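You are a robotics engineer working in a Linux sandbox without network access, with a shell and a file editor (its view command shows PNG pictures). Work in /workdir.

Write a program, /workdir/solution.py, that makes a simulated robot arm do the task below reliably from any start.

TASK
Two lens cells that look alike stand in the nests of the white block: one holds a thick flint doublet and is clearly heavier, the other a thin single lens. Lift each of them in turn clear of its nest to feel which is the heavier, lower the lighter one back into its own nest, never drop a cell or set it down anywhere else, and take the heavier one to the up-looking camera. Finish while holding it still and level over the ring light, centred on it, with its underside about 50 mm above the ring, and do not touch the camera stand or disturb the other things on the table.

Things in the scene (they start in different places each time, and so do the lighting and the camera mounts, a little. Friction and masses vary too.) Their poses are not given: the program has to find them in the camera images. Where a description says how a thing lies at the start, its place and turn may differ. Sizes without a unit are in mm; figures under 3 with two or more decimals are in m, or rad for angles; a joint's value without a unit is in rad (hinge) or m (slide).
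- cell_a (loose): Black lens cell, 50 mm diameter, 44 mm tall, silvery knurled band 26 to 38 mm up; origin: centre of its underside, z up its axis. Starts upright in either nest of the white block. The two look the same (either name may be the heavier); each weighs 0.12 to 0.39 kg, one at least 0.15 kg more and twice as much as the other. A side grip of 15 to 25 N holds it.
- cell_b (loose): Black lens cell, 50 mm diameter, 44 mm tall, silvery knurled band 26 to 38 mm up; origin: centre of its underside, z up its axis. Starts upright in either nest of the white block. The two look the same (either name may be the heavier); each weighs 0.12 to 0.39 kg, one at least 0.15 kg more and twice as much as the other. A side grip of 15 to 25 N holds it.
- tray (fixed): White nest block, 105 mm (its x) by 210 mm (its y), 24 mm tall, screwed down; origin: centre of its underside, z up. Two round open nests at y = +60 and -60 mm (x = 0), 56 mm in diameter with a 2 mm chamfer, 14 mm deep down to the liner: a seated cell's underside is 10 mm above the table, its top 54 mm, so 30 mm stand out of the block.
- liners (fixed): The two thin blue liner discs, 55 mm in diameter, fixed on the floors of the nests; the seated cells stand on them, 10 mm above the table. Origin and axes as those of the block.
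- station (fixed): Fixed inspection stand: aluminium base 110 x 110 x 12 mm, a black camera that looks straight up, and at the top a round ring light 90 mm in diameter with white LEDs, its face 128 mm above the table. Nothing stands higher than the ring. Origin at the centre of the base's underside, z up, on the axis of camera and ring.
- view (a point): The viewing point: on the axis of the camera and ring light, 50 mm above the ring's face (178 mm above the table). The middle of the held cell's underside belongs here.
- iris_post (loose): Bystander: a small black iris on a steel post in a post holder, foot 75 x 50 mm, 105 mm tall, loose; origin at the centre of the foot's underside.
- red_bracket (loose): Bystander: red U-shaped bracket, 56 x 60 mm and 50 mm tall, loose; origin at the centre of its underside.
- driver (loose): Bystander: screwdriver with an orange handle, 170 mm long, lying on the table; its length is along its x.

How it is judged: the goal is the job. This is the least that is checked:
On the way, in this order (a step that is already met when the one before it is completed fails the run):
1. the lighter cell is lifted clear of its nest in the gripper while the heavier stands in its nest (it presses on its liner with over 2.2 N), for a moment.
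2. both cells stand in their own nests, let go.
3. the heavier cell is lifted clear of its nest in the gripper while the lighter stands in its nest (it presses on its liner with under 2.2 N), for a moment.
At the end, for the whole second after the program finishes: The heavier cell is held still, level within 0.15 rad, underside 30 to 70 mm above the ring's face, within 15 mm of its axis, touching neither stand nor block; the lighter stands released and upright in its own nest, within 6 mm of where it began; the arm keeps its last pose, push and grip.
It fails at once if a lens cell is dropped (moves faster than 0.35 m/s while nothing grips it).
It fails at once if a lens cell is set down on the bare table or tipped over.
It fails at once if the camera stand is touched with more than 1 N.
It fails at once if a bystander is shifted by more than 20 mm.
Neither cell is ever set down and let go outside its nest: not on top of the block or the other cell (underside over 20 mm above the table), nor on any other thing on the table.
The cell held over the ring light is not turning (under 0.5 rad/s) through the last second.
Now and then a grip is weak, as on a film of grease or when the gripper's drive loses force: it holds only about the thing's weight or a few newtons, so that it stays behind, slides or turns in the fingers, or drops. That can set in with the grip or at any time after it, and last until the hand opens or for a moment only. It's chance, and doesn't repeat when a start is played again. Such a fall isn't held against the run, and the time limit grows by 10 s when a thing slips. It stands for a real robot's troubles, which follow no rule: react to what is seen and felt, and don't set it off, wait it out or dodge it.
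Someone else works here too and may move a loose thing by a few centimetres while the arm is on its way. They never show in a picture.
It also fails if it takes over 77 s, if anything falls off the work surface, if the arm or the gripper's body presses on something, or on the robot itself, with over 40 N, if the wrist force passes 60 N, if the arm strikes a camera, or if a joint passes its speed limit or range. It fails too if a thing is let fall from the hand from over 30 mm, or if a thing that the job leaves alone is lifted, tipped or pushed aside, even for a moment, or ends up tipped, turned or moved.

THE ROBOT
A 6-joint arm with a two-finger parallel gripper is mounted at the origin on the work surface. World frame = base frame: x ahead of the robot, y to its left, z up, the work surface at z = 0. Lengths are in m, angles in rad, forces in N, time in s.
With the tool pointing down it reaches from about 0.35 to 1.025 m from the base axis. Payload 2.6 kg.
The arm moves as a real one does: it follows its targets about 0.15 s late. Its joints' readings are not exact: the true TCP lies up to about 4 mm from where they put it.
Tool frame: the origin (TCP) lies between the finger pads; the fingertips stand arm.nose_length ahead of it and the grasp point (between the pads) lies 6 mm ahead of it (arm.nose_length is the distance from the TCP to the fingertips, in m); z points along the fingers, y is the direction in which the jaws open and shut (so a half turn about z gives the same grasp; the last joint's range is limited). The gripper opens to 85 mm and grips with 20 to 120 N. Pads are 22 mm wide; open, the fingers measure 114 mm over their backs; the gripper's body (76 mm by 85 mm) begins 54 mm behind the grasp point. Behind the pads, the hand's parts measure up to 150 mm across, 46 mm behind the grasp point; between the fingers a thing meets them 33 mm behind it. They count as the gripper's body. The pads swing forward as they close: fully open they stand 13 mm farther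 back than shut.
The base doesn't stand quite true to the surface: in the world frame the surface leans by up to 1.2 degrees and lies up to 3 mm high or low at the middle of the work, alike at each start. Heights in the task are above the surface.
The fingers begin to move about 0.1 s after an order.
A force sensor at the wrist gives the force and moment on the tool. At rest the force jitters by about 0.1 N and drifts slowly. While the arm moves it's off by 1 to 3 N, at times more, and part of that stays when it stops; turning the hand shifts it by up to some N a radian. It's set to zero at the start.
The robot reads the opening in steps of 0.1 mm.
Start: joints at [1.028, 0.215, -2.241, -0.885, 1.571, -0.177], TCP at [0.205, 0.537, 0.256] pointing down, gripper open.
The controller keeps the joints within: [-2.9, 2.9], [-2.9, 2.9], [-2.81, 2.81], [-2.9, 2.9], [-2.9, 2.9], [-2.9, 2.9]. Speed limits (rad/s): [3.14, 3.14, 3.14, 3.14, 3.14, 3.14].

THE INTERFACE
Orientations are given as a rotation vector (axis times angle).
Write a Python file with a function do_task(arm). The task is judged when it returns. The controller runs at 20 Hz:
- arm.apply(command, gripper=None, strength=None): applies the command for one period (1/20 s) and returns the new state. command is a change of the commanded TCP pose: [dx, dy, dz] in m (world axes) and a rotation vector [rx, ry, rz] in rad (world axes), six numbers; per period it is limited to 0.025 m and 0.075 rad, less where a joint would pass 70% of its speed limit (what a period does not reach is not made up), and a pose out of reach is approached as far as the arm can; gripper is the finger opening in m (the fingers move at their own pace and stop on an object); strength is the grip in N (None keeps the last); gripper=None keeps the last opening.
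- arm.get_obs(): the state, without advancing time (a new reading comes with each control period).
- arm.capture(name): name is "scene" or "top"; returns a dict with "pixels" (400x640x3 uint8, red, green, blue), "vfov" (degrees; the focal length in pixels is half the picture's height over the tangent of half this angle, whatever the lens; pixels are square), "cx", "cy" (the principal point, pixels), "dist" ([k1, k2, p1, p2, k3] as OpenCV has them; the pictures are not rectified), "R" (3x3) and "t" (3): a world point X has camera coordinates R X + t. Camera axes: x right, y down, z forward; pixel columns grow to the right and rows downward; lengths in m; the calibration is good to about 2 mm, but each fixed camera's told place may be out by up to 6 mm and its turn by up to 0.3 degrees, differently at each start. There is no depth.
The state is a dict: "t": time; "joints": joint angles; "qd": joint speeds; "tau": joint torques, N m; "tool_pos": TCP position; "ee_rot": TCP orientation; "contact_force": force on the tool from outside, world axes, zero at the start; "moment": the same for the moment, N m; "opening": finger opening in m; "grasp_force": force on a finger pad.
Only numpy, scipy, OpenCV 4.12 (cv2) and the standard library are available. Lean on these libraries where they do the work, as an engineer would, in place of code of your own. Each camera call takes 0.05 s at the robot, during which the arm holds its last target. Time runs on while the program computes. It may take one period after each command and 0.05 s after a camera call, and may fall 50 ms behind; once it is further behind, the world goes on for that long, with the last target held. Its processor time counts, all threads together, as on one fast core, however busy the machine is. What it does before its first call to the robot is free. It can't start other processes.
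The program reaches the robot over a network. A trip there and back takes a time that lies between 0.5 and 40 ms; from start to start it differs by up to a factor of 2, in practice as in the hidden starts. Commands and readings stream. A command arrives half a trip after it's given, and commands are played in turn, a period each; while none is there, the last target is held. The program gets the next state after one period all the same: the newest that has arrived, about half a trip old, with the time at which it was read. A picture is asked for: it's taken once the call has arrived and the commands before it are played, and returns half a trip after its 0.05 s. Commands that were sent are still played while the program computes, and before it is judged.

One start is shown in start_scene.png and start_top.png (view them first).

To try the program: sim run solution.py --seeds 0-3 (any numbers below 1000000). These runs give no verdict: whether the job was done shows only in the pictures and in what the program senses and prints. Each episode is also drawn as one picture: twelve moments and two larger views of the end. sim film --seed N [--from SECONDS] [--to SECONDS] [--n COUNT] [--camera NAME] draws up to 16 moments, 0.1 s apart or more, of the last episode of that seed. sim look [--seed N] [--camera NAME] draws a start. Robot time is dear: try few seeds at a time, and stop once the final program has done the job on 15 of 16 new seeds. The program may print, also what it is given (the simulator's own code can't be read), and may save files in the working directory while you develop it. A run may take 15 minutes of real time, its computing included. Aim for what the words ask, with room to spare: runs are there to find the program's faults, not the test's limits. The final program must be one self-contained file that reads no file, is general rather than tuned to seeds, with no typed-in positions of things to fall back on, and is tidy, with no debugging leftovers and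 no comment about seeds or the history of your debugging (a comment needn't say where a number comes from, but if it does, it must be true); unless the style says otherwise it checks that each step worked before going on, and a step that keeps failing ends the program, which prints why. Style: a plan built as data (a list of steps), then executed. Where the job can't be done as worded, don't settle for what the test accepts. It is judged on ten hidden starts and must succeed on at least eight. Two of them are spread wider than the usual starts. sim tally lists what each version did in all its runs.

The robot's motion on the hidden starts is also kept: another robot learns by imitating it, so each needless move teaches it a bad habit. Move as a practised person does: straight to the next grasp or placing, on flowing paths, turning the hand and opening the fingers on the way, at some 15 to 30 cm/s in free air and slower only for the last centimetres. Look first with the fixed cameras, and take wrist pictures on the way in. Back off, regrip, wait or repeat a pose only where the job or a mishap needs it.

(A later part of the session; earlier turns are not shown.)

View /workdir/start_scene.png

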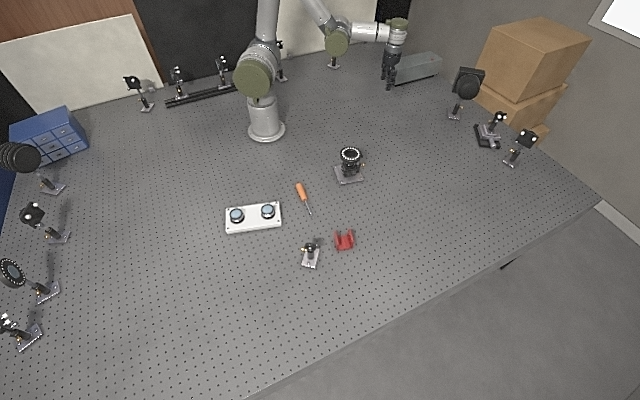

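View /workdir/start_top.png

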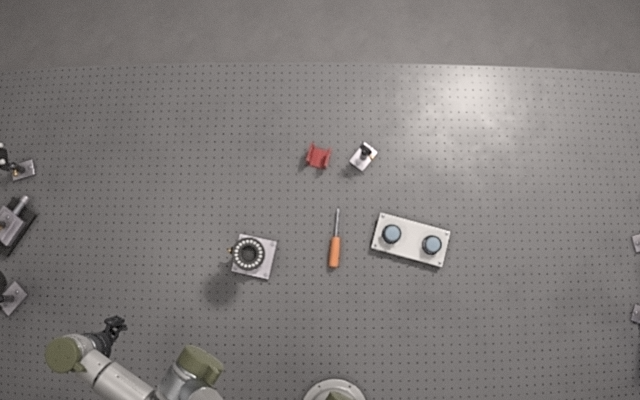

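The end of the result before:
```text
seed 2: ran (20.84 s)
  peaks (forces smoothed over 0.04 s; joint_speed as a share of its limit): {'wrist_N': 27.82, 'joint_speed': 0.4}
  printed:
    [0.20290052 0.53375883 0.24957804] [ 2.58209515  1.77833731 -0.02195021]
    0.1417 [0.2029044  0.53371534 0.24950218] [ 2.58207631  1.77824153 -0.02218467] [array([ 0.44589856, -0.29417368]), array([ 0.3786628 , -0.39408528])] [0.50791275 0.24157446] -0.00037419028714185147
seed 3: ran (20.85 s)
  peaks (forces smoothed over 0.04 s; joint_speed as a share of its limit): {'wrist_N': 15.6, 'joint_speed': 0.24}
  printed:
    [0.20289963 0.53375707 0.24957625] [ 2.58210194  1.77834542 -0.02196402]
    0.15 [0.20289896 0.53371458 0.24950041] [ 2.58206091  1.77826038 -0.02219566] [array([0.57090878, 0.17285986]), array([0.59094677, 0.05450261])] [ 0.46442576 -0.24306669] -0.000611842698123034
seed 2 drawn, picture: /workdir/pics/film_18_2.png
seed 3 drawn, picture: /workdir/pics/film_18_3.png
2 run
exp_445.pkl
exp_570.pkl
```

```bash
cd /workdir; cat > show.py <<'E'
import pickle,sys,numpy as np
np.set_printoptions(precision=2,suppress=True,linewidth=200)
log=pickle.load(open(sys.argv[1],'rb'))[0]
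for i,o in enumerate(log):
    if i%(6 if o['tag'] in('go','up','over','down','end') else 2 if o['tag'] not in ('close',) else 1)==0:
        print('%5.2f %-6s'%(o['t'],o['tag']),(o['tool_pos']*1000).round(1),((o['tool_pos']-o['cmd'])*1000).round(1),'F',o['contact_force'],'M',o['moment']*100,'%.1f %.1f'%(o['opening']*1000,o['grasp_force']))
E
python show.py exp_445.pkl
```

```bash
cd /workdir; python show.py exp_570.pkl
```

View /workdir/pics/film_18_2.png

```text
 0.19 go     [202.9 533.5 249.2] [-0.3  0.5 -0.3] F [ 0.12 -0.41 -0.92] M [-1.91  0.27 -1.05] 85.4 0.0
 0.49 go     [206.6 526.5 252.2] [-5.5 24.1  3.9] F [-0.25 -0.07 -0.81] M [2.23 1.24 0.51] 75.0 0.0
 0.79 go     [222.2 478.1 253.1] [-10.2  44.5   7.6] F [-0.2  -0.44  0.2 ] M [-0.03  2.19  0.73] 75.0 0.0
 1.09 go     [247.1 396.  250.7] [-13.8  59.4   9. ] F [ 0.46 -0.5  -0.36] M [-0.01  1.13 -0.61] 75.0 0.0
 1.39 go     [279.3 290.6 248.3] [-15.5  69.4  11.1] F [ 0.3  -1.47 -2.59] M [-2.74  0.86  0.69] 75.0 0.0
 1.69 go     [315.4 171.3 244.8] [-15.8  73.7  12.5] F [ 0.35 -1.17 -1.85] M [-3.72  2.24  0.09] 75.0 0.0
 1.99 go     [349.2  48.  239.4] [-17.9  72.4  12. ] F [-1.62 -0.03 -1.17] M [-9.08 -2.12 -0.3 ] 75.0 0.0
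 2.29 go     [381.7 -68.6 233.8] [-17.8  66.2  10.7] F [ 1.34 -0.44 -1.81] M [-6.03  1.04 -1.01] 75.0 0.0
 2.59 go     [ 411.2 -170.3  229.6] [-14.4  53.2  10.1] F [ 0.09 -0.43 -0.24] M [-7.32 -0.32 -1.55] 75.0 0.0
 2.89 go     [ 434.4 -247.4  228. ] [-8.  33.3 10.7] F [-1.4  -0.31 -1.48] M [-7.75  0.45 -0.56] 75.0 0.0
 3.19 down   [ 446.9 -287.9  224.9] [-0.3  9.2  9. ] F [-0.23 -1.63 -0.64] M [-9.32 -0.18 -0.69] 75.0 0.0
 3.49 down   [ 450.9 -294.5  216.8] [ 3.9  2.2 26.1] F [-0.31 -1.52  0.83] M [-10.35  -3.16  -2.16] 75.0 0.0
 3.79 down   [ 451.1 -294.6  179.1] [ 4.3  1.5 36.6] F [-0.7  -0.64 -0.05] M [-4.48  1.03 -0.46] 75.0 0.0
 4.09 down   [ 450.8 -294.4  126.9] [ 4.4  1.  35.8] F [ 0.65 -1.55 -1.15] M [-5.78  0.52 -0.87] 75.0 0.0
 4.39 down   [ 449.2 -292.8   79. ] [ 2.9  2.1 23. ] F [-1.08 -1.13 -1.13] M [-5.41 -0.12 -0.58] 75.0 0.0
 4.59 rest   [ 447.2 -290.9   59.5] [1.  4.  8.9] F [-0.16 -0.58 -1.2 ] M [-6.44  1.39 -0.68] 75.0 0.0
 4.69 rest   [ 447.6 -291.3   57.2] [1.4 3.6 6.6] F [-0.04 -1.11 -0.42] M [-5.97  1.18 -1.93] 75.0 0.0
 4.79 rest   [ 448.1 -291.8   57.5] [1.9 3.1 6.9] F [ 0.37 -0.62 -0.78] M [-4.5   1.03 -0.42] 75.0 0.0
 4.89 rest   [ 448.4 -291.9   57.8] [2.2 3.  7.2] F [ 0.3  -1.08 -0.65] M [-4.59  1.38 -1.62] 75.0 0.0
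 4.99 rest   [ 448.5 -291.9   57.9] [2.3 3.  7.3] F [ 0.02 -0.79 -0.79] M [-5.86  0.9  -0.77] 75.0 0.0
 5.09 rest   [ 448.5 -291.9   57.9] [2.3 2.9 7.3] F [ 0.2  -0.67 -0.74] M [-5.57  1.56 -0.83] 75.0 0.0
 5.19 rest   [ 448.5 -292.    58. ] [2.3 2.9 7.3] F [ 0.29 -0.79 -0.75] M [-5.01  1.01 -0.05] 75.0 0.0
 5.45 close  [ 448.4 -291.8   57.5] [2.1 3.1 6.8] F [-0.   -0.74 -0.6 ] M [-6.35  1.51 -0.26] 75.0 0.0
 5.50 close  [ 448.4 -291.8   57.5] [2.2 3.1 6.9] F [-0.31 -0.72 -0.57] M [-4.7   0.92 -0.77] 75.0 0.0
 5.55 close  [ 448.4 -291.8   57.5] [2.2 3.1 6.9] F [-0.11 -0.86 -0.64] M [-6.66 -0.42 -0.39] 72.6 0.0
 5.60 close  [ 448.4 -291.8   57.5] [2.2 3.1 6.8] F [-0.18 -0.46 -0.5 ] M [-5.91  1.25 -0.56] 65.8 0.0
 5.65 close  [ 448.4 -291.8   57.5] [2.1 3.1 6.8] F [-0.14 -0.58 -0.68] M [-5.11  0.41 -0.35] 58.5 0.0
 5.70 close  [ 448.5 -291.9   57.6] [2.3 3.  7. ] F [ 0.54 -1.17  0.33] M [-13.42  -8.55  -1.01] 51.1 0.2
 5.75 close  [ 448.6 -292.    57.9] [2.4 2.8 7.3] F [-0.23 -1.21  0.12] M [-2.3   7.21 -2.16] 48.9 26.3
 5.80 close  [ 448.6 -292.    57.9] [2.4 2.8 7.2] F [-0.56 -0.49  3.37] M [ 6.63 13.38  0.2 ] 48.9 26.7
 5.85 close  [ 448.6 -292.    57.9] [2.4 2.8 7.2] F [-1.01 -0.54  4.52] M [ 8.1  19.71 -1.04] 48.9 26.7
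 5.90 close  [ 448.6 -292.    57.9] [2.4 2.8 7.2] F [-0.68 -0.39  2.75] M [ 5.71 12.41 -0.65] 48.9 26.6
 5.95 close  [ 448.6 -292.    57.8] [2.4 2.8 7.2] F [-0.29 -0.73  2.28] M [-5.41 -0.2  -1.66] 48.9 26.6
 6.00 close  [ 448.5 -291.9   57.6] [2.3 3.  7. ] F [ 0.   -1.1  -0.01] M [-13.42  -5.38  -0.8 ] 49.5 9.2
 6.05 close  [ 448.5 -291.9   57.6] [2.3 3.  7. ] F [-0.29 -0.78 -0.8 ] M [-5.31 -1.2  -0.6 ] 49.6 6.6
 6.10 close  [ 448.4 -291.9   57.6] [2.2 3.  7. ] F [-0.26 -0.63 -0.29] M [-5.66  3.9  -0.34] 49.6 6.5
 6.15 close  [ 448.4 -291.9   57.6] [2.2 3.  7. ] F [-0.28 -0.81 -0.51] M [-11.02   2.97  -1.04] 49.6 6.3
 6.20 close  [ 448.5 -291.8   57.6] [2.3 3.1 7. ] F [ 0.03 -0.9  -0.64] M [-11.58   3.49  -0.67] 49.6 6.3
 6.25 close  [ 448.6 -291.7   57.6] [2.3 3.2 7. ] F [-0.12 -1.24 -0.64] M [-10.81   4.68  -1.14] 49.6 6.3
 6.30 close  [ 448.6 -291.6   57.6] [2.4 3.2 7. ] F [ 0.07 -1.26 -0.71] M [-11.35   5.2   -0.81] 49.6 6.3
 6.35 close  [ 448.6 -291.6   57.6] [2.4 3.3 7. ] F [-0.15 -1.02 -0.51] M [-11.2    5.62  -1.31] 49.6 6.3
 6.40 close  [ 448.6 -291.6   57.6] [2.4 3.3 7. ] F [-0.32 -1.35 -0.61] M [-11.72   4.76  -0.27] 49.6 6.3
 6.45 lift   [ 448.6 -291.6   57.6] [2.4 3.3 6.5] F [-0.2  -1.27 -0.46] M [-11.1    4.48  -1.15] 49.6 6.3
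 6.55 lift   [ 448.7 -291.5   57.6] [2.4 3.3 3.4] F [-0.09 -1.21 -0.69] M [-12.22   5.13  -2.01] 49.6 6.3
 6.65 lift   [ 448.6 -291.5   57.7] [ 2.4  3.4 -1.7] F [ 0.22 -1.23 -1.86] M [-8.23 -3.68 -0.8 ] 49.6 6.2
 6.75 lift   [ 448.9 -291.6   61. ] [ 2.7  3.2 -4.7] F [ 0.94 -0.3  -2.68] M [-3.61  1.72 -0.86] 48.7 30.7
 6.85 lift   [ 449.2 -292.    67.5] [ 2.9  2.9 -4.4] F [ 0.39 -0.87 -1.78] M [-6.53  1.25  0.01] 48.7 30.7
 6.95 lift   [ 449.  -291.8   74.4] [ 2.8  3.1 -2.7] F [-0.05 -0.63 -1.83] M [-5.09  0.47  0.13] 48.7 30.7
 7.05 lift   [ 449.  -291.7   80.7] [2.8 3.1 0.5] F [-0.21 -0.36 -1.93] M [-4.1   1.3  -1.69] 48.7 30.7
 7.15 weigh  [ 449.  -291.8   85.4] [2.8 3.1 4.7] F [ 0.5  -0.57 -1.28] M [-5.16  1.86 -0.68] 48.7 30.7
 7.25 weigh  [ 448.9 -291.7   87.4] [2.7 3.2 6.8] F [-0.83 -0.87 -1.8 ] M [-6.46  0.45 -0.96] 48.7 30.7
 7.35 weigh  [ 448.6 -291.4   87.4] [2.4 3.5 6.8] F [-0.78 -0.37 -2.21] M [-5.71  2.08 -0.42] 48.7 30.7
 7.45 weigh  [ 448.4 -291.2   87.2] [2.2 3.6 6.6] F [-0.41 -0.54 -2.22] M [-6.42  0.94 -0.39] 48.7 30.7
 7.55 weigh  [ 448.4 -291.2   87.2] [2.2 3.6 6.6] F [-0.37 -0.54 -2.06] M [-5.77  0.64  0.13] 48.7 30.7
 7.65 weigh  [ 448.4 -291.2   87.2] [2.2 3.7 6.5] F [-0.55 -0.6  -2.17] M [-5.07  0.72 -0.86] 48.7 30.7
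 7.75 weigh  [ 448.4 -291.2   87.2] [2.2 3.7 6.5] F [-0.57 -0.5  -2.34] M [-5.42  1.61  0.4 ] 48.7 30.7
 7.85 weigh  [ 448.4 -291.2   87.2] [2.2 3.7 6.6] F [-0.67 -0.56 -2.41] M [-4.45  0.96  0.34] 48.7 30.7
 7.95 weigh  [ 448.6 -291.3   87.6] [2.3 3.5 7. ] F [-0.37 -0.77 -2.04] M [-5.52 -0.32 -1.6 ] 48.7 30.7
 8.05 weigh  [ 448.6 -291.3   87.6] [2.3 3.5 7. ] F [-0.17 -0.74 -2.03] M [-4.9   1.79 -0.89] 48.7 30.7
 8.31 lower  [ 448.5 -291.3   87.6] [2.3 3.5 7.3] F [-0.26 -0.57 -2.21] M [-5.53  1.8   0.65] 48.7 30.7
 8.41 lower  [ 448.5 -291.3   87.6] [2.3 3.5 9.7] F [-0.07 -0.73 -1.91] M [-4.83  0.91 -0.25] 48.7 30.7
 8.51 lower  [ 448.6 -291.3   87.6] [ 2.3  3.5 13.9] F [-0.38 -0.84 -1.91] M [-5.36  1.83 -0.5 ] 48.7 30.7
 8.61 lower  [ 448.7 -291.4   85.3] [ 2.4  3.5 16.9] F [ 0.14 -1.19 -2.2 ] M [-5.21  0.42 -1.7 ] 48.7 30.7
 8.71 lower  [ 448.  -290.8   79.7] [ 1.8  4.1 16.8] F [ 0.25 -0.94 -2.86] M [-4.01 -0.56 -0.55] 48.7 30.7
 8.81 lower  [ 447.5 -290.5   73.9] [ 1.3  4.3 16.3] F [-4.8   1.75 23.01] M [114.19 165.56   0.65] 48.7 32.9
 8.91 lower  [ 448.4 -290.9   68.4] [ 2.1  3.9 15. ] F [ 6.02 -5.74 -1.58] M [-114.81 -141.41   -1.48] 48.7 30.9
 9.01 lower  [ 448.5 -290.9   63.5] [ 2.3  4.  12.5] F [ 4.46 -4.26 -0.44] M [ -96.97 -117.13   -1.85] 48.7 30.9
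 9.11 seated [ 448.4 -291.3   60.2] [2.2 3.6 9.6] F [-2.58  1.45 17.69] M [62.33 75.36 -0.46] 48.7 32.4
 9.21 seated [ 448.8 -291.7   60.1] [2.6 3.2 9.5] F [-4.55  3.31 23.59] M [111.54 129.14  -0.66] 48.7 32.9
 9.31 seated [ 448.9 -291.7   60.1] [2.7 3.2 9.5] F [-6.55  4.67 27.26] M [137.76 175.34  -1.18] 48.7 33.2
 9.41 seated [ 448.9 -291.7   60.1] [2.7 3.1 9.5] F [-6.44  4.39 26.62] M [130.15 167.59   0.06] 48.7 33.1
 9.51 open   [ 448.9 -291.7   60.1] [2.7 3.1 9.5] F [-6.29  4.24 26.76] M [129.56 167.83  -1.43] 48.7 33.1
 9.61 open   [ 448.9 -291.5   59.4] [2.7 3.4 8.8] F [ 1.25 -1.96  0.9 ] M [-7.26 -9.1  -1.18] 51.2 0.0
 9.71 open   [ 447.9 -290.7   57.5] [1.7 4.2 6.8] F [ 0.85 -1.71 -0.88] M [-8.6  -0.74 -0.81] 65.3 0.0
 9.81 open   [ 447.9 -290.8   57.3] [1.7 4.1 6.6] F [-0.46 -0.69 -1.73] M [-5.38  2.18 -0.72] 75.0 0.0
 9.91 open   [ 448.5 -291.2   57.8] [2.3 3.7 7.2] F [ 0.03 -1.15 -0.94] M [-4.61 -0.61 -0.64] 75.0 0.0
10.01 open   [ 448.6 -291.4   57.8] [2.4 3.5 7.2] F [-0.43 -0.78 -0.58] M [-5.14  0.33 -0.9 ] 75.0 0.0
10.11 open   [ 448.5 -291.4   57.6] [2.3 3.5 7. ] F [-0.18 -1.06 -1.25] M [-4.46  1.79 -1.03] 75.0 0.0
10.21 open   [ 448.5 -291.3   57.5] [2.3 3.6 6.9] F [-0.13 -0.9  -1.07] M [-5.2   1.5  -0.86] 75.0 0.0
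10.31 side   [ 448.5 -291.3   57.4] [2.8 4.3 6.8] F [ 0.02 -1.   -1.19] M [-5.56  2.02 -1.16] 75.0 0.0
10.41 side   [ 448.5 -291.3   57.4] [6.3 9.7 6.8] F [-0.15 -0.91 -0.95] M [-4.85  1.08  0.14] 75.0 0.0
10.51 side   [ 447.6 -292.4   57.3] [11.9 18.1  6.8] F [ 0.5   0.36 -0.68] M [ 2.9  -2.35 -1.28] 75.0 0.0
10.61 side   [ 442.9 -299.3   57.1] [15.6 23.7  6.7] F [ 0.49 -0.57 -1.39] M [-1.87 -0.71 -1.7 ] 75.0 0.0
10.71 side   [ 435.8 -310.3   57. ] [18.1 27.   6.8] F [ 1.2   0.93 -0.73] M [-3.21 -0.38 -1.13] 75.0 0.0
10.81 side   [ 426.5 -324.1   56.8] [18.9 28.2  6.7] F [ 0.05 -0.6  -0.85] M [-2.41  1.04  0.1 ] 75.0 0.0
10.91 side   [ 416.5 -338.8   56.6] [18.6 27.8  6.6] F [-0.12 -1.22  0.08] M [-5.47  1.08 -0.63] 75.0 0.0
11.01 side   [ 406.5 -353.5   56.3] [17.1 25.7  6.5] F [ 0.15 -1.26 -0.18] M [-7.39  2.25 -0.58] 75.0 0.0
11.11 side   [ 397.3 -367.1   56.1] [14.2 21.6  6.4] F [-2.   -0.5   0.02] M [-7.93  2.38 -0.79] 75.0 0.0
11.21 side   [ 389.5 -378.5   56. ] [10.1 15.6  6.3] F [-0.04 -1.55  0.17] M [-8.71  3.24 -1.56] 75.0 0.0
11.31 rest   [ 384.2 -386.4   55.9] [5.2 8.4 6.2] F [-0.89 -1.73 -0.47] M [-9.23  3.62 -0.59] 75.0 0.0
11.41 rest   [ 381.8 -389.8   55.9] [2.8 4.9 6.2] F [-0.33 -1.22 -0.29] M [-8.34  1.97 -0.69] 75.0 0.0
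11.51 rest   [ 381.3 -390.4   55.8] [2.3 4.4 6.1] F [-0.29 -0.93 -0.69] M [-5.93  2.07 -1.78] 75.0 0.0
11.61 rest   [ 381.3 -390.5   55.8] [2.3 4.3 6.1] F [-0.34 -0.62 -0.8 ] M [-5.56  1.71 -0.59] 75.0 0.0
11.71 rest   [ 381.3 -390.5   55.8] [2.4 4.2 6.1] F [-0.11 -0.97 -0.74] M [-6.11  0.72 -1.12] 75.0 0.0
11.81 rest   [ 381.4 -390.6   55.8] [2.4 4.2 6.1] F [ 0.02 -1.02 -0.8 ] M [-5.52  0.68 -0.95] 75.0 0.0
11.91 rest   [ 381.2 -390.8   55.8] [2.2 4.  6.1] F [-0.   -0.74 -0.66] M [-6.13  2.16 -0.53] 75.0 0.0
12.17 close  [ 381.  -391.    55.8] [2.1 3.8 6.1] F [ 0.08 -0.64 -0.9 ] M [-5.22  2.52 -1.29] 75.0 0.0
12.22 close  [ 381.  -391.    55.8] [2.  3.8 6.1] F [ 0.18 -0.94 -0.58] M [-5.51  1.87 -0.61] 75.0 0.0
12.27 close  [ 381.  -391.    55.8] [2.  3.8 6.1] F [ 0.26 -1.03 -0.71] M [-6.22  0.56 -0.03] 72.6 0.0
12.32 close  [ 381.  -391.    55.8] [2.  3.8 6.1] F [-0.06 -0.97 -0.68] M [-5.78  1.59 -0.81] 65.8 0.0
12.37 close  [ 381.  -391.    55.9] [2.  3.8 6.2] F [-0.12 -0.68 -1.01] M [-4.91  0.75 -0.31] 58.5 0.0
12.42 close  [ 381.5 -391.5   56.6] [2.5 3.3 6.9] F [ 1.76 -1.85  1.93] M [-25.74 -33.23  -0.76] 51.1 0.8
12.47 close  [ 381.5 -391.6   56.9] [2.5 3.1 7.2] F [ 0.37 -1.19  1.26] M [-13.26 -15.62  -1.6 ] 48.8 26.4
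12.52 close  [ 381.4 -391.7   56.9] [2.5 3.1 7.2] F [ 0.49 -0.85  1.29] M [ -2.96 -11.34  -0.26] 48.8 26.5
12.57 close  [ 381.5 -391.7   56.9] [2.5 3.1 7.2] F [ 0.15 -0.34  2.67] M [ 5.21 -1.96 -1.91] 48.8 26.6
12.62 close  [ 381.5 -391.7   56.9] [2.5 3.1 7.2] F [ 0.3  -0.26  1.84] M [ 5.08 -6.05 -1.05] 48.8 26.5
12.67 close  [ 381.5 -391.7   56.9] [2.5 3.1 7.2] F [-0.1  -0.53  1.79] M [ 3.54 -3.15 -0.8 ] 48.8 26.5
12.72 close  [ 381.5 -391.7   56.9] [2.5 3.1 7.2] F [ 0.01 -0.24  2.41] M [ 5.81 -4.12 -0.86] 48.8 26.5
12.77 close  [ 381.5 -391.7   56.9] [2.5 3.1 7.2] F [ 0.06 -0.34  2.03] M [ 3.31 -3.77 -1.45] 48.8 26.5
12.82 close  [ 381.5 -391.7   56.9] [2.5 3.1 7.2] F [-0.03 -0.39  2.1 ] M [ 4.28 -5.06 -0.99] 48.8 26.5
12.87 close  [ 381.5 -391.7   56.9] [2.5 3.1 7.2] F [-0.05 -0.23  2.37] M [ 5.98 -5.31 -1.21] 48.8 26.5
12.92 close  [ 381.5 -391.7   56.9] [2.5 3.1 7.2] F [-0.04 -0.36  2.11] M [ 4.01 -4.92 -1.07] 48.8 26.5
12.97 close  [ 381.5 -391.7   56.9] [2.5 3.1 7.2] F [ 0.05 -0.43  2.21] M [ 4.63 -4.73 -1.16] 48.8 26.5
13.02 close  [ 381.5 -391.7   56.9] [2.5 3.1 7.2] F [ 0.01 -0.54  2.12] M [ 4.51 -4.64 -1.56] 48.8 26.5
13.07 close  [ 381.5 -391.7   56.9] [2.5 3.1 7.2] F [ 0.07 -0.41  1.92] M [ 4.73 -4.9  -1.69] 48.8 26.5
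13.12 close  [ 381.5 -391.7   56.9] [2.5 3.1 7.2] F [-0.02 -0.33  2.  ] M [ 4.02 -4.57 -0.37] 48.8 26.5
13.17 lift   [ 381.5 -391.7   56.9] [2.5 3.1 6.8] F [-0.   -0.38  2.28] M [ 4.5  -5.09 -0.47] 48.8 26.5
13.27 lift   [ 381.5 -391.7   57. ] [2.5 3.1 3.7] F [ 0.87 -1.21 -0.49] M [-20.8  -25.03  -1.42] 48.8 26.3
13.37 lift   [ 381.  -391.    57.4] [ 2.   3.7 -1.1] F [ 1.24 -0.99 -5.92] M [-18.94 -29.07  -1.46] 48.8 26.7
13.47 lift   [ 381.5 -392.    61.7] [ 2.5  2.8 -3. ] F [-0.27 -0.74 -4.65] M [-7.29  2.6   0.01] 48.8 26.8
13.57 lift   [ 382.3 -393.1   68.2] [ 3.3  1.7 -2.8] F [-0.02 -0.7  -4.88] M [-8.7  -2.27 -1.08] 48.8 26.8
13.67 lift   [ 382.  -392.6   74.4] [ 3.   2.2 -1.8] F [ 0.18 -1.06 -4.54] M [-4.72  0.69 -0.65] 48.8 26.8
13.77 lift   [ 381.7 -392.2   80.2] [2.7 2.6 0.9] F [ 0.02 -0.68 -4.98] M [-4.27  1.99 -0.59] 48.8 26.8
13.87 weigh  [ 381.6 -392.    84.6] [2.6 2.8 4.9] F [-0.13 -0.96 -4.77] M [-3.91  0.28 -0.79] 48.8 26.8
13.97 weigh  [ 381.5 -391.8   86.5] [2.5 2.9 6.8] F [-0.16 -0.61 -4.16] M [-6.04  0.34 -0.99] 48.8 26.8
14.07 weigh  [ 381.2 -391.4   86.5] [2.2 3.3 6.8] F [ 0.01 -0.75 -4.77] M [-5.11  0.84  0.05] 48.8 26.8
14.17 weigh  [ 381.1 -391.3   86.3] [2.1 3.5 6.6] F [ 0.08 -0.69 -4.68] M [-4.46  1.71 -1.16] 48.8 26.8
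14.27 weigh  [ 381.1 -391.3   86.3] [2.1 3.5 6.6] F [-0.08 -0.48 -4.68] M [-5.74  1.67 -0.91] 48.8 26.8
14.37 weigh  [ 381.1 -391.3   86.3] [2.1 3.5 6.6] F [ 0.03 -0.52 -4.79] M [-5.08  1.23 -0.38] 48.8 26.8
14.47 weigh  [ 381.1 -391.3   86.3] [2.1 3.5 6.6] F [-0.12 -0.48 -4.6 ] M [-4.34  1.84 -0.11] 48.8 26.8
14.57 weigh  [ 381.1 -391.3   86.3] [2.1 3.5 6.6] F [ 0.14 -0.58 -4.75] M [-5.72  1.14 -1.27] 48.8 26.8
14.67 weigh  [ 381.1 -391.3   86.4] [2.1 3.5 6.7] F [ 0.17 -0.13 -4.51] M [-5.03  2.69 -0.74] 48.8 26.8
14.77 weigh  [ 381.2 -391.4   86.7] [2.2 3.3 7. ] F [ 0.01 -0.65 -4.8 ] M [-5.24  1.85  0.16] 48.8 26.8
15.22 up     [ 380.8 -390.9   88.8] [ 1.7  4.1 -6.3] F [ 0.16 -0.47 -5.25] M [-6.51  1.26 -0.31] 48.8 26.8
15.53 up     [ 380.7 -390.8  119.6] [  1.3   5.  -20.5] F [-0.72 -2.17 -5.47] M [-6.43 -0.58 -1.25] 48.8 26.8
15.82 up     [ 379.8 -389.3  167.6] [  0.1   7.3 -21.7] F [-0.12 -0.31 -3.55] M [-6.25 -0.58 -0.8 ] 48.8 26.8
16.12 up     [ 380.2 -389.8  210.3] [ 0.2  7.2 -6.7] F [-0.47 -0.79 -4.37] M [-5.98  1.1  -0.78] 48.8 26.8
16.43 over   [ 381.1 -390.2  223.9] [ -3.5 -16.    6. ] F [-1.15 -1.2  -6.  ] M [-11.89  16.31  -1.12] 48.8 26.8
16.73 over   [ 392.  -341.6  224.7] [ -8.1 -43.9   5.8] F [-1.68 -2.91 -4.71] M [-13.32  -0.7   -1.03] 48.8 26.8
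17.02 over   [ 411.7 -248.   226.4] [-11.2 -62.3   6.1] F [ 1.53 -1.36 -4.24] M [-10.23   1.61  -1.82] 48.8 26.8
17.32 over   [ 436.9 -127.6  228.3] [-12.2 -70.    6.5] F [ 0.06  0.47 -3.97] M [-6.48  1.   -0.9 ] 48.8 26.8
17.62 over   [460.1   0.9 230.3] [-14.3 -66.4   7. ] F [-0.34 -2.09 -2.67] M [-7.68  2.05 -0.19] 48.8 26.8
17.93 over   [485.4 117.1 234.1] [ -9.8 -52.6   9.6] F [-1.4  -0.73 -4.18] M [ 1.4  -2.19 -0.99] 48.8 26.8
18.23 over   [502.  203.4 234.6] [ -5.5 -26.7   9.3] F [ 1.44 -0.18 -4.64] M [ 4.5  0.1 -1.2] 48.8 26.8
18.52 end    [510.1 239.7 233.3] [0.9 1.1 7.9] F [ 0.21  0.52 -5.61] M [ 3.12 -0.94 -0.82] 48.8 26.8
18.82 end    [511.4 241.4 232.3] [2.1 2.8 6.9] F [-0.08 -0.63 -4.54] M [-3.94 -0.13 -0.27] 48.8 26.8
19.12 end    [511.5 241.8 232.2] [2.2 3.2 6.8] F [-0.25 -0.61 -4.45] M [-4.35 -1.13 -1.39] 48.8 26.8
```

```text
 0.20 go     [202.8 533.5 249.1] [-0.4  0.  -0.4] F [-0.29 -0.63 -0.64] M [-2.67 -0.35  0.75] 85.4 0.0
 0.50 go     [208.2 532.4 252.2] [-8.7 12.3  3.7] F [-0.83 -1.05 -0.3 ] M [ 1.76  1.31 -0.17] 75.0 0.0
 0.80 go     [231.1 511.4 253.6] [-16.3  21.4   7.5] F [-0.55  0.4  -2.2 ] M [-1.94  2.04 -0.63] 75.0 0.0
 1.10 go     [268.1 475.4 251. ] [-22.5  27.8   8.3] F [ 0.25  0.23 -1.7 ] M [-2.89  1.76  0.57] 75.0 0.0
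 1.40 go     [315.2 429.4 247.6] [-26.8  32.    8.9] F [-0.25 -0.67 -1.42] M [-3.    0.95  1.47] 75.0 0.0
 1.70 go     [368.6 377.2 244.9] [-28.4  33.8  10.4] F [0.27 0.02 0.45] M [-3.54  2.34  0.87] 75.0 0.0
 2.00 go     [420.8 321.8 240.3] [-30.5  31.7   9.9] F [-1.25  0.28 -0.44] M [-5.31  2.55  0.77] 75.0 0.0
 2.30 go     [473.5 270.8 236.9] [-26.9  28.8  10.3] F [ 1.   -0.64 -1.24] M [-5.33  0.97  0.48] 75.0 0.0
 2.60 go     [519.9 226.6 234.6] [-20.   23.4  11.1] F [-0.25  0.05 -2.22] M [-5.96 -1.16 -0.03] 75.0 0.0
 2.90 go     [553.5 193.3 231.7] [-11.8  15.   10.2] F [-1.08 -0.17 -2.2 ] M [-7.36 -0.12  0.03] 75.0 0.0
 3.20 down   [572.1 176.6 228.6] [-0.5  5.4  8.2] F [-0.4  -0.4  -1.19] M [-6.47 -2.18 -0.07] 75.0 0.0
 3.50 down   [576.8 175.2 221.1] [ 4.4  3.9 26.1] F [-0.29 -0.63  0.09] M [-5.27 -3.7   0.75] 75.0 0.0
 3.80 down   [576.5 175.2 182.9] [ 4.4  3.5 36.1] F [-0.05  0.99 -1.05] M [-5.86  0.01  0.98] 75.0 0.0
 4.10 down   [576.3 175.2 130.8] [ 4.7  3.1 35.4] F [-0.32 -0.36 -0.61] M [-5.55  0.67  0.51] 75.0 0.0
 4.40 down   [574.6 175.   83.1] [ 3.3  2.6 22.8] F [-0.26 -0.24 -0.92] M [-5.78  1.    1.38] 75.0 0.0
 4.60 rest   [572.2 174.7  63.9] [0.8 2.3 8.9] F [-0.59  0.05 -1.03] M [-5.67 -0.46  0.95] 75.0 0.0
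 4.70 rest   [572.5 174.8  61.4] [1.2 2.3 6.4] F [-0.87  0.22 -1.05] M [-5.3   0.88  0.51] 75.0 0.0
 4.80 rest   [573.6 174.9  61.9] [2.3 2.5 6.9] F [-0.85  0.15 -1.42] M [-5.24  0.44  1.09] 75.0 0.0
 4.90 rest   [573.9 174.9  62.2] [2.6 2.5 7.2] F [-1.13  0.19 -0.86] M [-4.31  0.92  1.44] 75.0 0.0
 5.00 rest   [574.  175.   62.2] [2.7 2.5 7.3] F [-1.14  0.16 -1.27] M [-4.92  1.69  1.57] 75.0 0.0
 5.10 rest   [574.  175.   62.3] [2.7 2.5 7.3] F [-0.79  0.04 -1.01] M [-6.06  1.03  1.42] 75.0 0.0
 5.20 rest   [574.  175.2  62.2] [2.6 2.8 7.2] F [-0.77  0.02 -1.21] M [-5.37 -0.15  1.18] 75.0 0.0
 5.46 close  [573.5 175.9  61.7] [2.2 3.5 6.8] F [-0.69 -0.03 -1.06] M [-5.34  1.3   0.84] 75.0 0.0
 5.51 close  [573.5 175.9  61.8] [2.2 3.5 6.8] F [-0.64 -0.11 -1.31] M [-5.81  1.62  0.98] 75.0 0.0
 5.56 close  [573.5 176.   61.7] [2.2 3.5 6.8] F [-0.43  0.12 -1.39] M [-4.84 -0.27  0.63] 72.6 0.0
 5.61 close  [573.5 176.   61.7] [2.2 3.6 6.8] F [-0.55  0.08 -1.17] M [-4.16 -0.08  1.11] 65.8 0.0
 5.66 close  [573.5 176.   61.7] [2.1 3.6 6.8] F [-0.6  -0.02 -1.28] M [-5.35  0.53  1.28] 58.5 0.0
 5.71 close  [573.5 176.   61.7] [2.2 3.6 6.8] F [-0.5   0.09 -1.16] M [-5.95  0.07  1.09] 51.1 0.0
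 5.76 close  [573.7 176.   62. ] [2.4 3.6 7.1] F [-0.48 -0.24 -2.13] M [-9.94 12.27  0.52] 48.9 26.4
 5.81 close  [573.7 176.   62. ] [2.4 3.6 7. ] F [-0.83 -0.25  1.1 ] M [-6.8  16.53  0.55] 48.9 26.7
 5.86 close  [573.7 176.   62. ] [2.4 3.6 7. ] F [-0.78 -0.41  2.05] M [-10.49  14.59   0.81] 48.9 26.8
 5.91 close  [573.7 176.   62. ] [2.4 3.6 7. ] F [-0.2  -0.14 -0.24] M [-5.75 -2.74  0.65] 48.9 26.6
 5.96 close  [573.7 176.   62. ] [2.4 3.6 7. ] F [-0.47 -0.27  0.64] M [-5.96  4.81  0.49] 48.9 26.7
 6.01 close  [573.7 176.   62. ] [2.4 3.6 7. ] F [-0.62 -0.19  0.9 ] M [-8.19  8.01  0.24] 48.9 26.7
 6.06 close  [573.7 176.   62. ] [2.4 3.6 7. ] F [-0.6  -0.18  0.67] M [-6.49  6.09  0.93] 48.9 26.7
 6.11 close  [573.7 176.   62. ] [2.4 3.6 7. ] F [-0.53 -0.16  0.73] M [-7.04  5.4   1.18] 48.9 26.7
 6.16 close  [573.7 176.   62. ] [2.4 3.6 7. ] F [-0.38 -0.18  0.7 ] M [-7.45  8.    2.02] 48.9 26.7
 6.21 close  [573.7 176.   62. ] [2.4 3.6 7. ] F [-0.47 -0.35  0.75] M [-6.62  6.64  1.35] 48.9 26.7
 6.26 close  [573.7 176.   62. ] [2.4 3.6 7. ] F [-0.32 -0.09  0.69] M [-7.48  5.57  1.  ] 48.9 26.7
 6.31 close  [573.7 176.   62. ] [2.4 3.6 7. ] F [-0.51 -0.09  0.85] M [-7.02  5.75  1.05] 48.9 26.7
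 6.36 close  [573.7 176.   62. ] [2.4 3.6 7. ] F [-0.42 -0.2   0.64] M [-8.2   5.67  0.69] 48.9 26.7
 6.41 close  [573.7 176.   62. ] [2.4 3.6 7. ] F [-0.29  0.04  0.67] M [-7.37  6.6   0.06] 48.9 26.7
 6.46 lift   [573.7 176.   62. ] [2.4 3.6 6.6] F [-0.4  -0.06  0.64] M [-7.36  6.27  0.32] 48.9 26.7
 6.56 lift   [573.7 176.   62. ] [2.4 3.6 3.5] F [-0.48 -0.18  0.73] M [-6.84  6.58  1.18] 48.9 26.7
 6.66 lift   [573.7 176.   62. ] [ 2.4  3.6 -1.7] F [ 0.46  0.44 -1.64] M [ -2.22 -17.89   0.06] 48.9 26.5
 6.76 lift   [572.6 175.9  63.6] [ 1.3  3.5 -6.3] F [-0.89  0.42 -6.34] M [-6.26  9.72  0.68] 48.9 26.5
 6.86 lift   [574.8 176.1  71.6] [ 3.4  3.7 -4.7] F [-0.57  0.56 -5.35] M [-6.27 -2.21  0.18] 48.9 26.5
 6.96 lift   [575.6 176.3  79.2] [ 4.2  3.9 -2.2] F [-0.54  0.53 -4.71] M [-5.04 -0.68  1.48] 48.9 26.5
 7.06 lift   [574.9 176.2  85.3] [3.6 3.8 0.7] F [-0.34 -0.35 -4.5 ] M [-5.73  2.29  0.1 ] 48.9 26.5
 7.16 weigh  [574.5 176.2  89.8] [3.2 3.7 4.9] F [-0.67 -0.22 -4.77] M [-6.63  0.46  0.69] 48.9 26.5
 7.26 weigh  [574.3 176.2  91.8] [2.9 3.7 6.9] F [-0.31 -0.22 -4.81] M [-4.74  0.11 -0.3 ] 48.9 26.5
 7.36 weigh  [573.7 176.   91.7] [2.4 3.6 6.8] F [-0.93 -0.23 -5.32] M [-6.02  0.64  0.03] 48.9 26.5
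 7.46 weigh  [573.5 176.   91.5] [2.2 3.6 6.6] F [-1.06 -0.18 -5.21] M [-5.65  1.28  0.82] 48.9 26.5
 7.56 weigh  [573.5 176.   91.5] [2.1 3.6 6.6] F [-0.83 -0.2  -5.14] M [-5.1   1.04  0.99] 48.9 26.5
 7.66 weigh  [573.5 176.   91.5] [2.1 3.6 6.5] F [-0.8  -0.28 -5.09] M [-5.47  0.71  0.89] 48.9 26.5
 7.76 weigh  [573.5 176.   91.5] [2.1 3.6 6.5] F [-0.82 -0.25 -4.98] M [-5.97  0.87  0.65] 48.9 26.5
 7.86 weigh  [573.5 176.   91.6] [2.1 3.6 6.6] F [-1.06 -0.4  -5.13] M [-6.32  1.57  0.74] 48.9 26.5
 7.96 weigh  [573.7 176.1  92. ] [2.4 3.6 7. ] F [-0.62 -0.32 -4.79] M [-5.21 -0.79  1.24] 48.9 26.5
 8.06 weigh  [573.6 176.   92. ] [2.3 3.6 7. ] F [-0.64 -0.23 -4.92] M [-4.89  1.21  1.25] 48.9 26.5
 8.32 lower  [573.6 176.   92. ] [2.3 3.6 7.3] F [-0.84 -0.6  -5.01] M [-5.55  1.42  0.37] 48.7 28.8
 8.42 lower  [573.7 176.   92.1] [2.4 3.6 9.9] F [-0.69 -0.65 -5.03] M [-6.1   0.05 -0.64] 48.7 28.8
 8.52 lower  [573.6 176.   91.9] [ 2.3  3.6 13.9] F [-0.83 -0.32 -5.16] M [-6.56  3.02 -0.51] 48.7 28.8
 8.62 lower  [574.  176.2  90.3] [ 2.7  3.8 17.6] F [-0.48  0.21 -3.97] M [-3.29 -4.43  1.39] 48.7 28.8
 8.72 lower  [573.1 176.   84.4] [ 1.8  3.6 17.2] F [-0.92 -0.05 -5.18] M [-3.93 -0.55  1.44] 48.7 28.8
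 8.82 lower  [572.1 175.8  77.7] [ 0.8  3.4 15.7] F [-0.59 -0.13 -5.07] M [-5.11 -1.16 -0.03] 48.7 28.8
 8.92 lower  [571.1 175.8  71.1] [-0.3  3.3 13.4] F [-1.   -0.48 -5.1 ] M [-6.56  3.94  0.72] 48.7 28.8
 9.02 lower  [571.7 175.8  66.4] [ 0.3  3.3 11. ] F [-0.31 -0.19 -5.18] M [-6.8   0.11  0.97] 48.7 28.8
 9.12 seated [573.6 176.1  64.8] [2.3 3.6 9.8] F [-1.39 -0.56  2.75] M [-11.68  33.76   1.2 ] 48.7 29.4
 9.22 seated [575.1 176.2  64.6] [3.8 3.8 9.7] F [-5.64 -0.85 13.91] M [-26.22 122.58   1.44] 48.7 30.3
 9.32 seated [575.4 176.3  64.7] [4.1 3.9 9.7] F [-5.83 -1.17 14.23] M [-27.57 130.01   1.53] 48.7 30.4
 9.42 seated [575.5 176.3  64.6] [4.1 3.9 9.7] F [-6.08 -1.   14.36] M [-28.04 133.83   1.23] 48.7 30.4
 9.52 open   [575.5 176.3  64.6] [4.1 3.9 9.7] F [-6.16 -1.   14.26] M [-26.45 138.03   1.71] 48.7 30.4
 9.62 open   [575.3 176.3  64.2] [4.  3.9 9.2] F [-0.47 -0.15  0.14] M [-3.88 -3.33  0.98] 51.2 0.0
 9.72 open   [574.3 176.1  62.6] [3.  3.7 7.6] F [-0.53 -0.33 -1.29] M [-5.97 -0.11  0.85] 65.5 0.0
 9.82 open   [574.2 176.1  62.5] [2.9 3.7 7.5] F [-0.45 -0.07 -1.42] M [-5.76  1.32  0.72] 75.0 0.0
 9.92 open   [574.5 176.2  62.9] [3.2 3.7 7.9] F [-0.37 -0.11 -0.5 ] M [-4.03 -1.48 -0.33] 75.0 0.0
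10.02 open   [574.2 176.1  62.5] [2.9 3.7 7.5] F [-0.76  0.18 -1.36] M [-4.67  2.22  0.24] 75.0 0.0
10.12 open   [574.4 176.1  62.7] [3.  3.7 7.7] F [-0.91  0.13 -1.24] M [-5.25  0.78  1.13] 75.0 0.0
10.22 open   [574.3 176.1  62.6] [2.9 3.7 7.6] F [-0.59 -0.25 -0.92] M [-6.11 -0.16  0.26] 75.0 0.0
10.32 side   [573.9 176.1  62.2] [2.4 4.5 7.2] F [-0.93 -0.42 -1.35] M [-5.83  1.37  0.43] 75.0 0.0
10.42 side   [574.  176.1  62.2] [ 1.4 10.9  7.3] F [-1.06 -0.32 -1.22] M [-5.61  0.5   0.83] 75.0 0.0
10.52 side   [574.2 175.   62.2] [-0.2 21.1  7.4] F [-1.58  1.26 -0.96] M [2.7  3.22 0.75] 75.0 0.0
10.62 side   [576.7 166.8  62.2] [-0.3 27.7  7.5] F [-0.99 -0.67 -2.  ] M [-3.04  0.85  0.38] 75.0 0.0
10.72 side   [578.7 153.7  61.5] [-1.1 31.6  7. ] F [ 0.14  0.6  -1.87] M [-3.66 -0.46 -0.09] 75.0 0.0
10.82 side   [580.  137.2  60.2] [-2.8 32.8  5.8] F [-1.4   1.21 -0.86] M [-4.74  2.78  0.59] 75.0 0.0
10.92 side   [583.1 119.6  60.2] [-2.7 32.2  6. ] F [-1.02 -0.99 -0.87] M [-6.    0.55  0.57] 75.0 0.0
11.02 side   [585.9 101.9  60. ] [-2.3 29.4  6. ] F [-0.54 -0.38 -0.87] M [-6.22 -0.32 -0.31] 75.0 0.0
11.12 side   [588.5  85.7  60.1] [-1.6 24.5  6.1] F [-0.15  0.18 -1.77] M [-7.96  0.01  1.37] 75.0 0.0
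11.22 side   [590.3  72.3  60. ] [-0.9 17.4  6.1] F [-0.9  -0.69 -0.11] M [-9.24 -0.4  -0.16] 75.0 0.0
11.32 rest   [591.4  63.   60. ] [0.  9.  6.2] F [-1.38 -0.68 -1.64] M [-10.37  -0.7    1.36] 75.0 0.0
11.42 rest   [591.8  59.   60. ] [0.4 4.9 6.2] F [-0.64 -0.55 -1.13] M [-9.02  1.17  0.87] 75.0 0.0
11.52 rest   [592.5  58.3  60.3] [1.1 4.2 6.4] F [-0.69  0.16 -1.4 ] M [-6.81  0.63  0.45] 75.0 0.0
11.62 rest   [592.8  58.2  60.2] [1.5 4.1 6.4] F [-0.9  -0.03 -1.26] M [-4.96  1.36  1.15] 75.0 0.0
11.72 rest   [593.1  58.2  60.3] [1.7 4.1 6.4] F [-0.98  0.2  -1.35] M [-4.96 -0.8   0.34] 75.0 0.0
11.82 rest   [593.2  58.2  60.2] [1.8 4.1 6.4] F [-1.1  -0.12 -1.62] M [-5.66 -0.03  0.94] 75.0 0.0
11.92 rest   [593.3  57.9  60.3] [1.9 3.8 6.4] F [-0.59  0.09 -1.38] M [-5.44  0.69  1.35] 75.0 0.0
12.18 close  [593.4  57.6  60.2] [2.  3.5 6.4] F [-0.57  0.21 -1.22] M [-6.16  0.42 -0.03] 75.0 0.0
12.22 close  [593.4  57.6  60.2] [2.  3.5 6.4] F [-0.83  0.18 -1.33] M [-5.57  1.21  0.96] 75.0 0.0
12.28 close  [593.4  57.6  60.2] [2.  3.5 6.4] F [-0.66  0.13 -1.46] M [-6.68  0.01  0.52] 72.6 0.0
12.32 close  [593.4  57.6  60.2] [2.  3.5 6.4] F [-0.56  0.05 -1.48] M [-6.16  0.84  0.57] 65.8 0.0
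12.38 close  [593.4  57.6  60.2] [2.  3.5 6.3] F [-0.89  0.06 -1.36] M [-5.76  1.1   0.25] 58.5 0.0
12.43 close  [593.4  57.6  60.2] [2.  3.5 6.4] F [-0.71 -0.16 -1.31] M [-6.09 -0.23  0.17] 51.1 0.0
12.47 close  [593.6  57.5  60.5] [2.3 3.5 6.6] F [-0.76 -0.13 -2.68] M [-4.62  4.36  0.82] 48.9 26.2
12.53 close  [593.6  57.5  60.5] [2.3 3.5 6.6] F [-0.46  0.31 -0.12] M [-2.65 -5.28  1.11] 48.9 26.4
12.57 close  [593.5  57.5  60.5] [2.2 3.4 6.6] F [-0.41  0.23  0.04] M [-8.29 -5.15  0.58] 48.9 26.3
12.62 close  [593.5  57.5  60.5] [2.1 3.4 6.6] F [-0.54 -0.12 -1.62] M [-8.36 -3.91  1.78] 48.9 26.2
12.68 close  [593.5  57.5  60.5] [2.1 3.4 6.6] F [-0.59  0.19 -1.48] M [-5.73  2.79  0.82] 48.9 26.3
12.72 close  [593.5  57.5  60.5] [2.1 3.5 6.6] F [-0.62  0.07 -1.72] M [-8.71  0.95  0.68] 48.9 26.2
12.78 close  [593.5  57.5  60.5] [2.1 3.5 6.6] F [-0.45  0.13 -2.  ] M [-6.44 -2.26  1.5 ] 48.9 26.2
12.82 close  [593.5  57.5  60.5] [2.1 3.5 6.6] F [-0.54  0.1  -2.07] M [-7.08 -1.67  0.24] 48.9 26.2
12.88 close  [593.5  57.5  60.5] [2.1 3.5 6.6] F [-0.67  0.26 -2.3 ] M [-6.64 -1.49  0.89] 48.9 26.2
12.93 close  [593.5  57.5  60.5] [2.1 3.5 6.6] F [-0.7   0.13 -2.59] M [-5.45 -0.57  0.97] 48.9 26.2
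12.97 close  [593.5  57.5  60.5] [2.1 3.5 6.6] F [-0.6   0.25 -2.59] M [-7.04  0.36  1.26] 48.9 26.2
13.03 close  [593.5  57.5  60.5] [2.1 3.5 6.6] F [-0.58  0.23 -2.72] M [-6.31 -0.52  0.67] 48.9 26.2
13.07 close  [593.4  57.5  60.5] [2.1 3.5 6.6] F [-0.94  0.14 -2.95] M [-5.47 -0.23  1.82] 48.9 26.1
13.12 close  [593.4  57.6  60.5] [2.1 3.5 6.7] F [-0.97  0.14 -2.88] M [-5.16  0.48  1.03] 48.9 26.1
13.18 lift   [593.4  57.6  60.5] [2.1 3.5 6.2] F [-0.66  0.31 -2.85] M [-4.5   1.01  0.68] 48.9 26.1
13.28 lift   [593.4  57.5  60.6] [2.  3.5 3.2] F [-1.11 -0.29 -3.08] M [-5.78  0.87  0.96] 48.9 26.1
13.38 lift   [593.4  57.5  62. ] [ 2.1  3.4 -0.6] F [ 0.06 -0.26 -2.54] M [-5.61  1.12 -0.51] 48.9 26.1
13.47 lift   [594.3  57.5  66.4] [ 3.   3.4 -2.5] F [-0.18 -0.26 -2.68] M [-5.51 -0.45  0.45] 48.9 26.1
13.57 lift   [595.5  57.4  72.7] [ 4.2  3.3 -2.4] F [-1.12 -0.33 -4.19] M [-5.72  0.93 -0.45] 48.9 26.1
13.68 lift   [596.1  57.3  79.4] [ 4.7  3.2 -0.9] F [-0.77 -0.42 -2.36] M [-5.97 -1.02  0.53] 48.9 26.1
13.78 lift   [595.1  57.4  84.7] [3.7 3.4 1.3] F [-1.01 -0.67 -1.52] M [-5.46  1.88  0.78] 48.9 26.1
13.88 weigh  [594.7  57.5  89. ] [3.3 3.4 5.1] F [-0.96 -0.7  -2.47] M [-5.47  1.64 -0.1 ] 48.9 26.1
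13.97 weigh  [594.4  57.5  90.8] [3.  3.4 6.9] F [-0.9   0.21 -2.44] M [-5.2   1.77 -0.02] 48.9 26.1
14.07 weigh  [593.8  57.5  90.7] [2.4 3.5 6.8] F [-1.33  0.27 -2.48] M [-5.51  0.84  1.54] 48.9 26.1
14.18 weigh  [593.6  57.5  90.5] [2.2 3.5 6.6] F [-0.74  0.1  -2.57] M [-4.92  1.14  0.6 ] 48.9 26.1
14.28 weigh  [593.6  57.5  90.5] [2.2 3.5 6.6] F [-0.82  0.3  -2.65] M [-5.07  0.1   0.71] 48.9 26.1
14.38 weigh  [593.5  57.5  90.5] [2.2 3.5 6.6] F [-0.79  0.33 -2.59] M [-5.47  1.42  1.46] 48.9 26.1
14.47 weigh  [593.5  57.5  90.5] [2.2 3.5 6.6] F [-0.71  0.03 -2.62] M [-5.73  2.07  0.05] 48.9 26.1
14.57 weigh  [593.5  57.5  90.5] [2.1 3.5 6.6] F [-0.82  0.29 -2.59] M [-3.85  1.12  1.02] 48.9 26.1
14.68 weigh  [593.5  57.5  90.5] [2.1 3.5 6.6] F [-0.96  0.11 -2.74] M [-5.01  1.01  0.02] 48.9 26.1
14.78 weigh  [593.7  57.5  90.9] [2.3 3.5 7. ] F [-0.8   0.14 -2.46] M [-5.31 -0.45  0.98] 48.9 26.1
15.23 up     [593.2  57.4  93.1] [ 1.7  3.5 -6.3] F [-1.38 -0.58 -3.04] M [-6.37 -0.98  0.15] 48.9 26.1
15.53 up     [592.9  57.4 124. ] [  0.9   3.9 -20.3] F [ 0.12 -1.   -2.54] M [-6.59 -0.13  0.45] 48.9 26.1
15.83 up     [590.8  57.3 171.9] [ -1.6   4.2 -21.6] F [-1.1   0.13 -3.41] M [-4.52 -0.26  1.99] 48.9 26.1
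16.13 up     [591.3  56.9 214.7] [-1.4  4.1 -6.5] F [-0.91 -0.42 -2.6 ] M [-6.25  0.42  1.04] 48.9 26.1
16.43 over   [592.8  54.4 227.6] [ 4.6 12.3  5.7] F [-1.63  0.39 -2.64] M [-2.12  3.78  0.95] 48.9 26.1
16.73 over   [584.   31.5 227.7] [11.1 25.3  6. ] F [-0.46 -0.02 -2.91] M [-2.47  1.01  1.39] 48.9 26.1
17.03 over   [565.8 -12.6 228.4] [15.2 33.6  7. ] F [-0.6   0.6  -1.26] M [-4.04 -0.18  0.79] 48.9 26.1
17.33 over   [541.8 -69.2 228.4] [16.7 37.   7.3] F [-0.35 -0.82 -3.04] M [-4.85 -0.41  0.1 ] 48.7 29.9
17.63 over   [ 516.2 -129.3  228.4] [16.  35.3  7.5] F [-0.47 -0.3  -2.52] M [-7.18  0.71  0.93] 48.7 29.9
17.93 over   [ 492.9 -184.   228.3] [13.  28.5  7.6] F [-0.64  0.26 -2.77] M [-7.1   0.61 -0.05] 48.7 29.9
18.23 over   [ 475.5 -223.9  228.3] [ 7.7 17.   7.8] F [ 0.1  -0.56 -2.04] M [-7.35  1.74  0.44] 48.7 29.9
18.53 end    [ 467.9 -239.6  228.3] [1.8 5.2 7.8] F [-0.33 -0.13 -2.72] M [-6.74  3.44  0.39] 48.7 29.9
18.83 end    [ 468.6 -241.1  227.9] [2.5 3.7 7.4] F [-0.23  0.23 -2.58] M [-5.45  1.81  0.04] 48.7 29.9
19.13 end    [ 468.7 -241.4  227.7] [2.6 3.4 7.2] F [-0.57  0.39 -2.47] M [-5.12  0.88  0.11] 48.7 29.9
```

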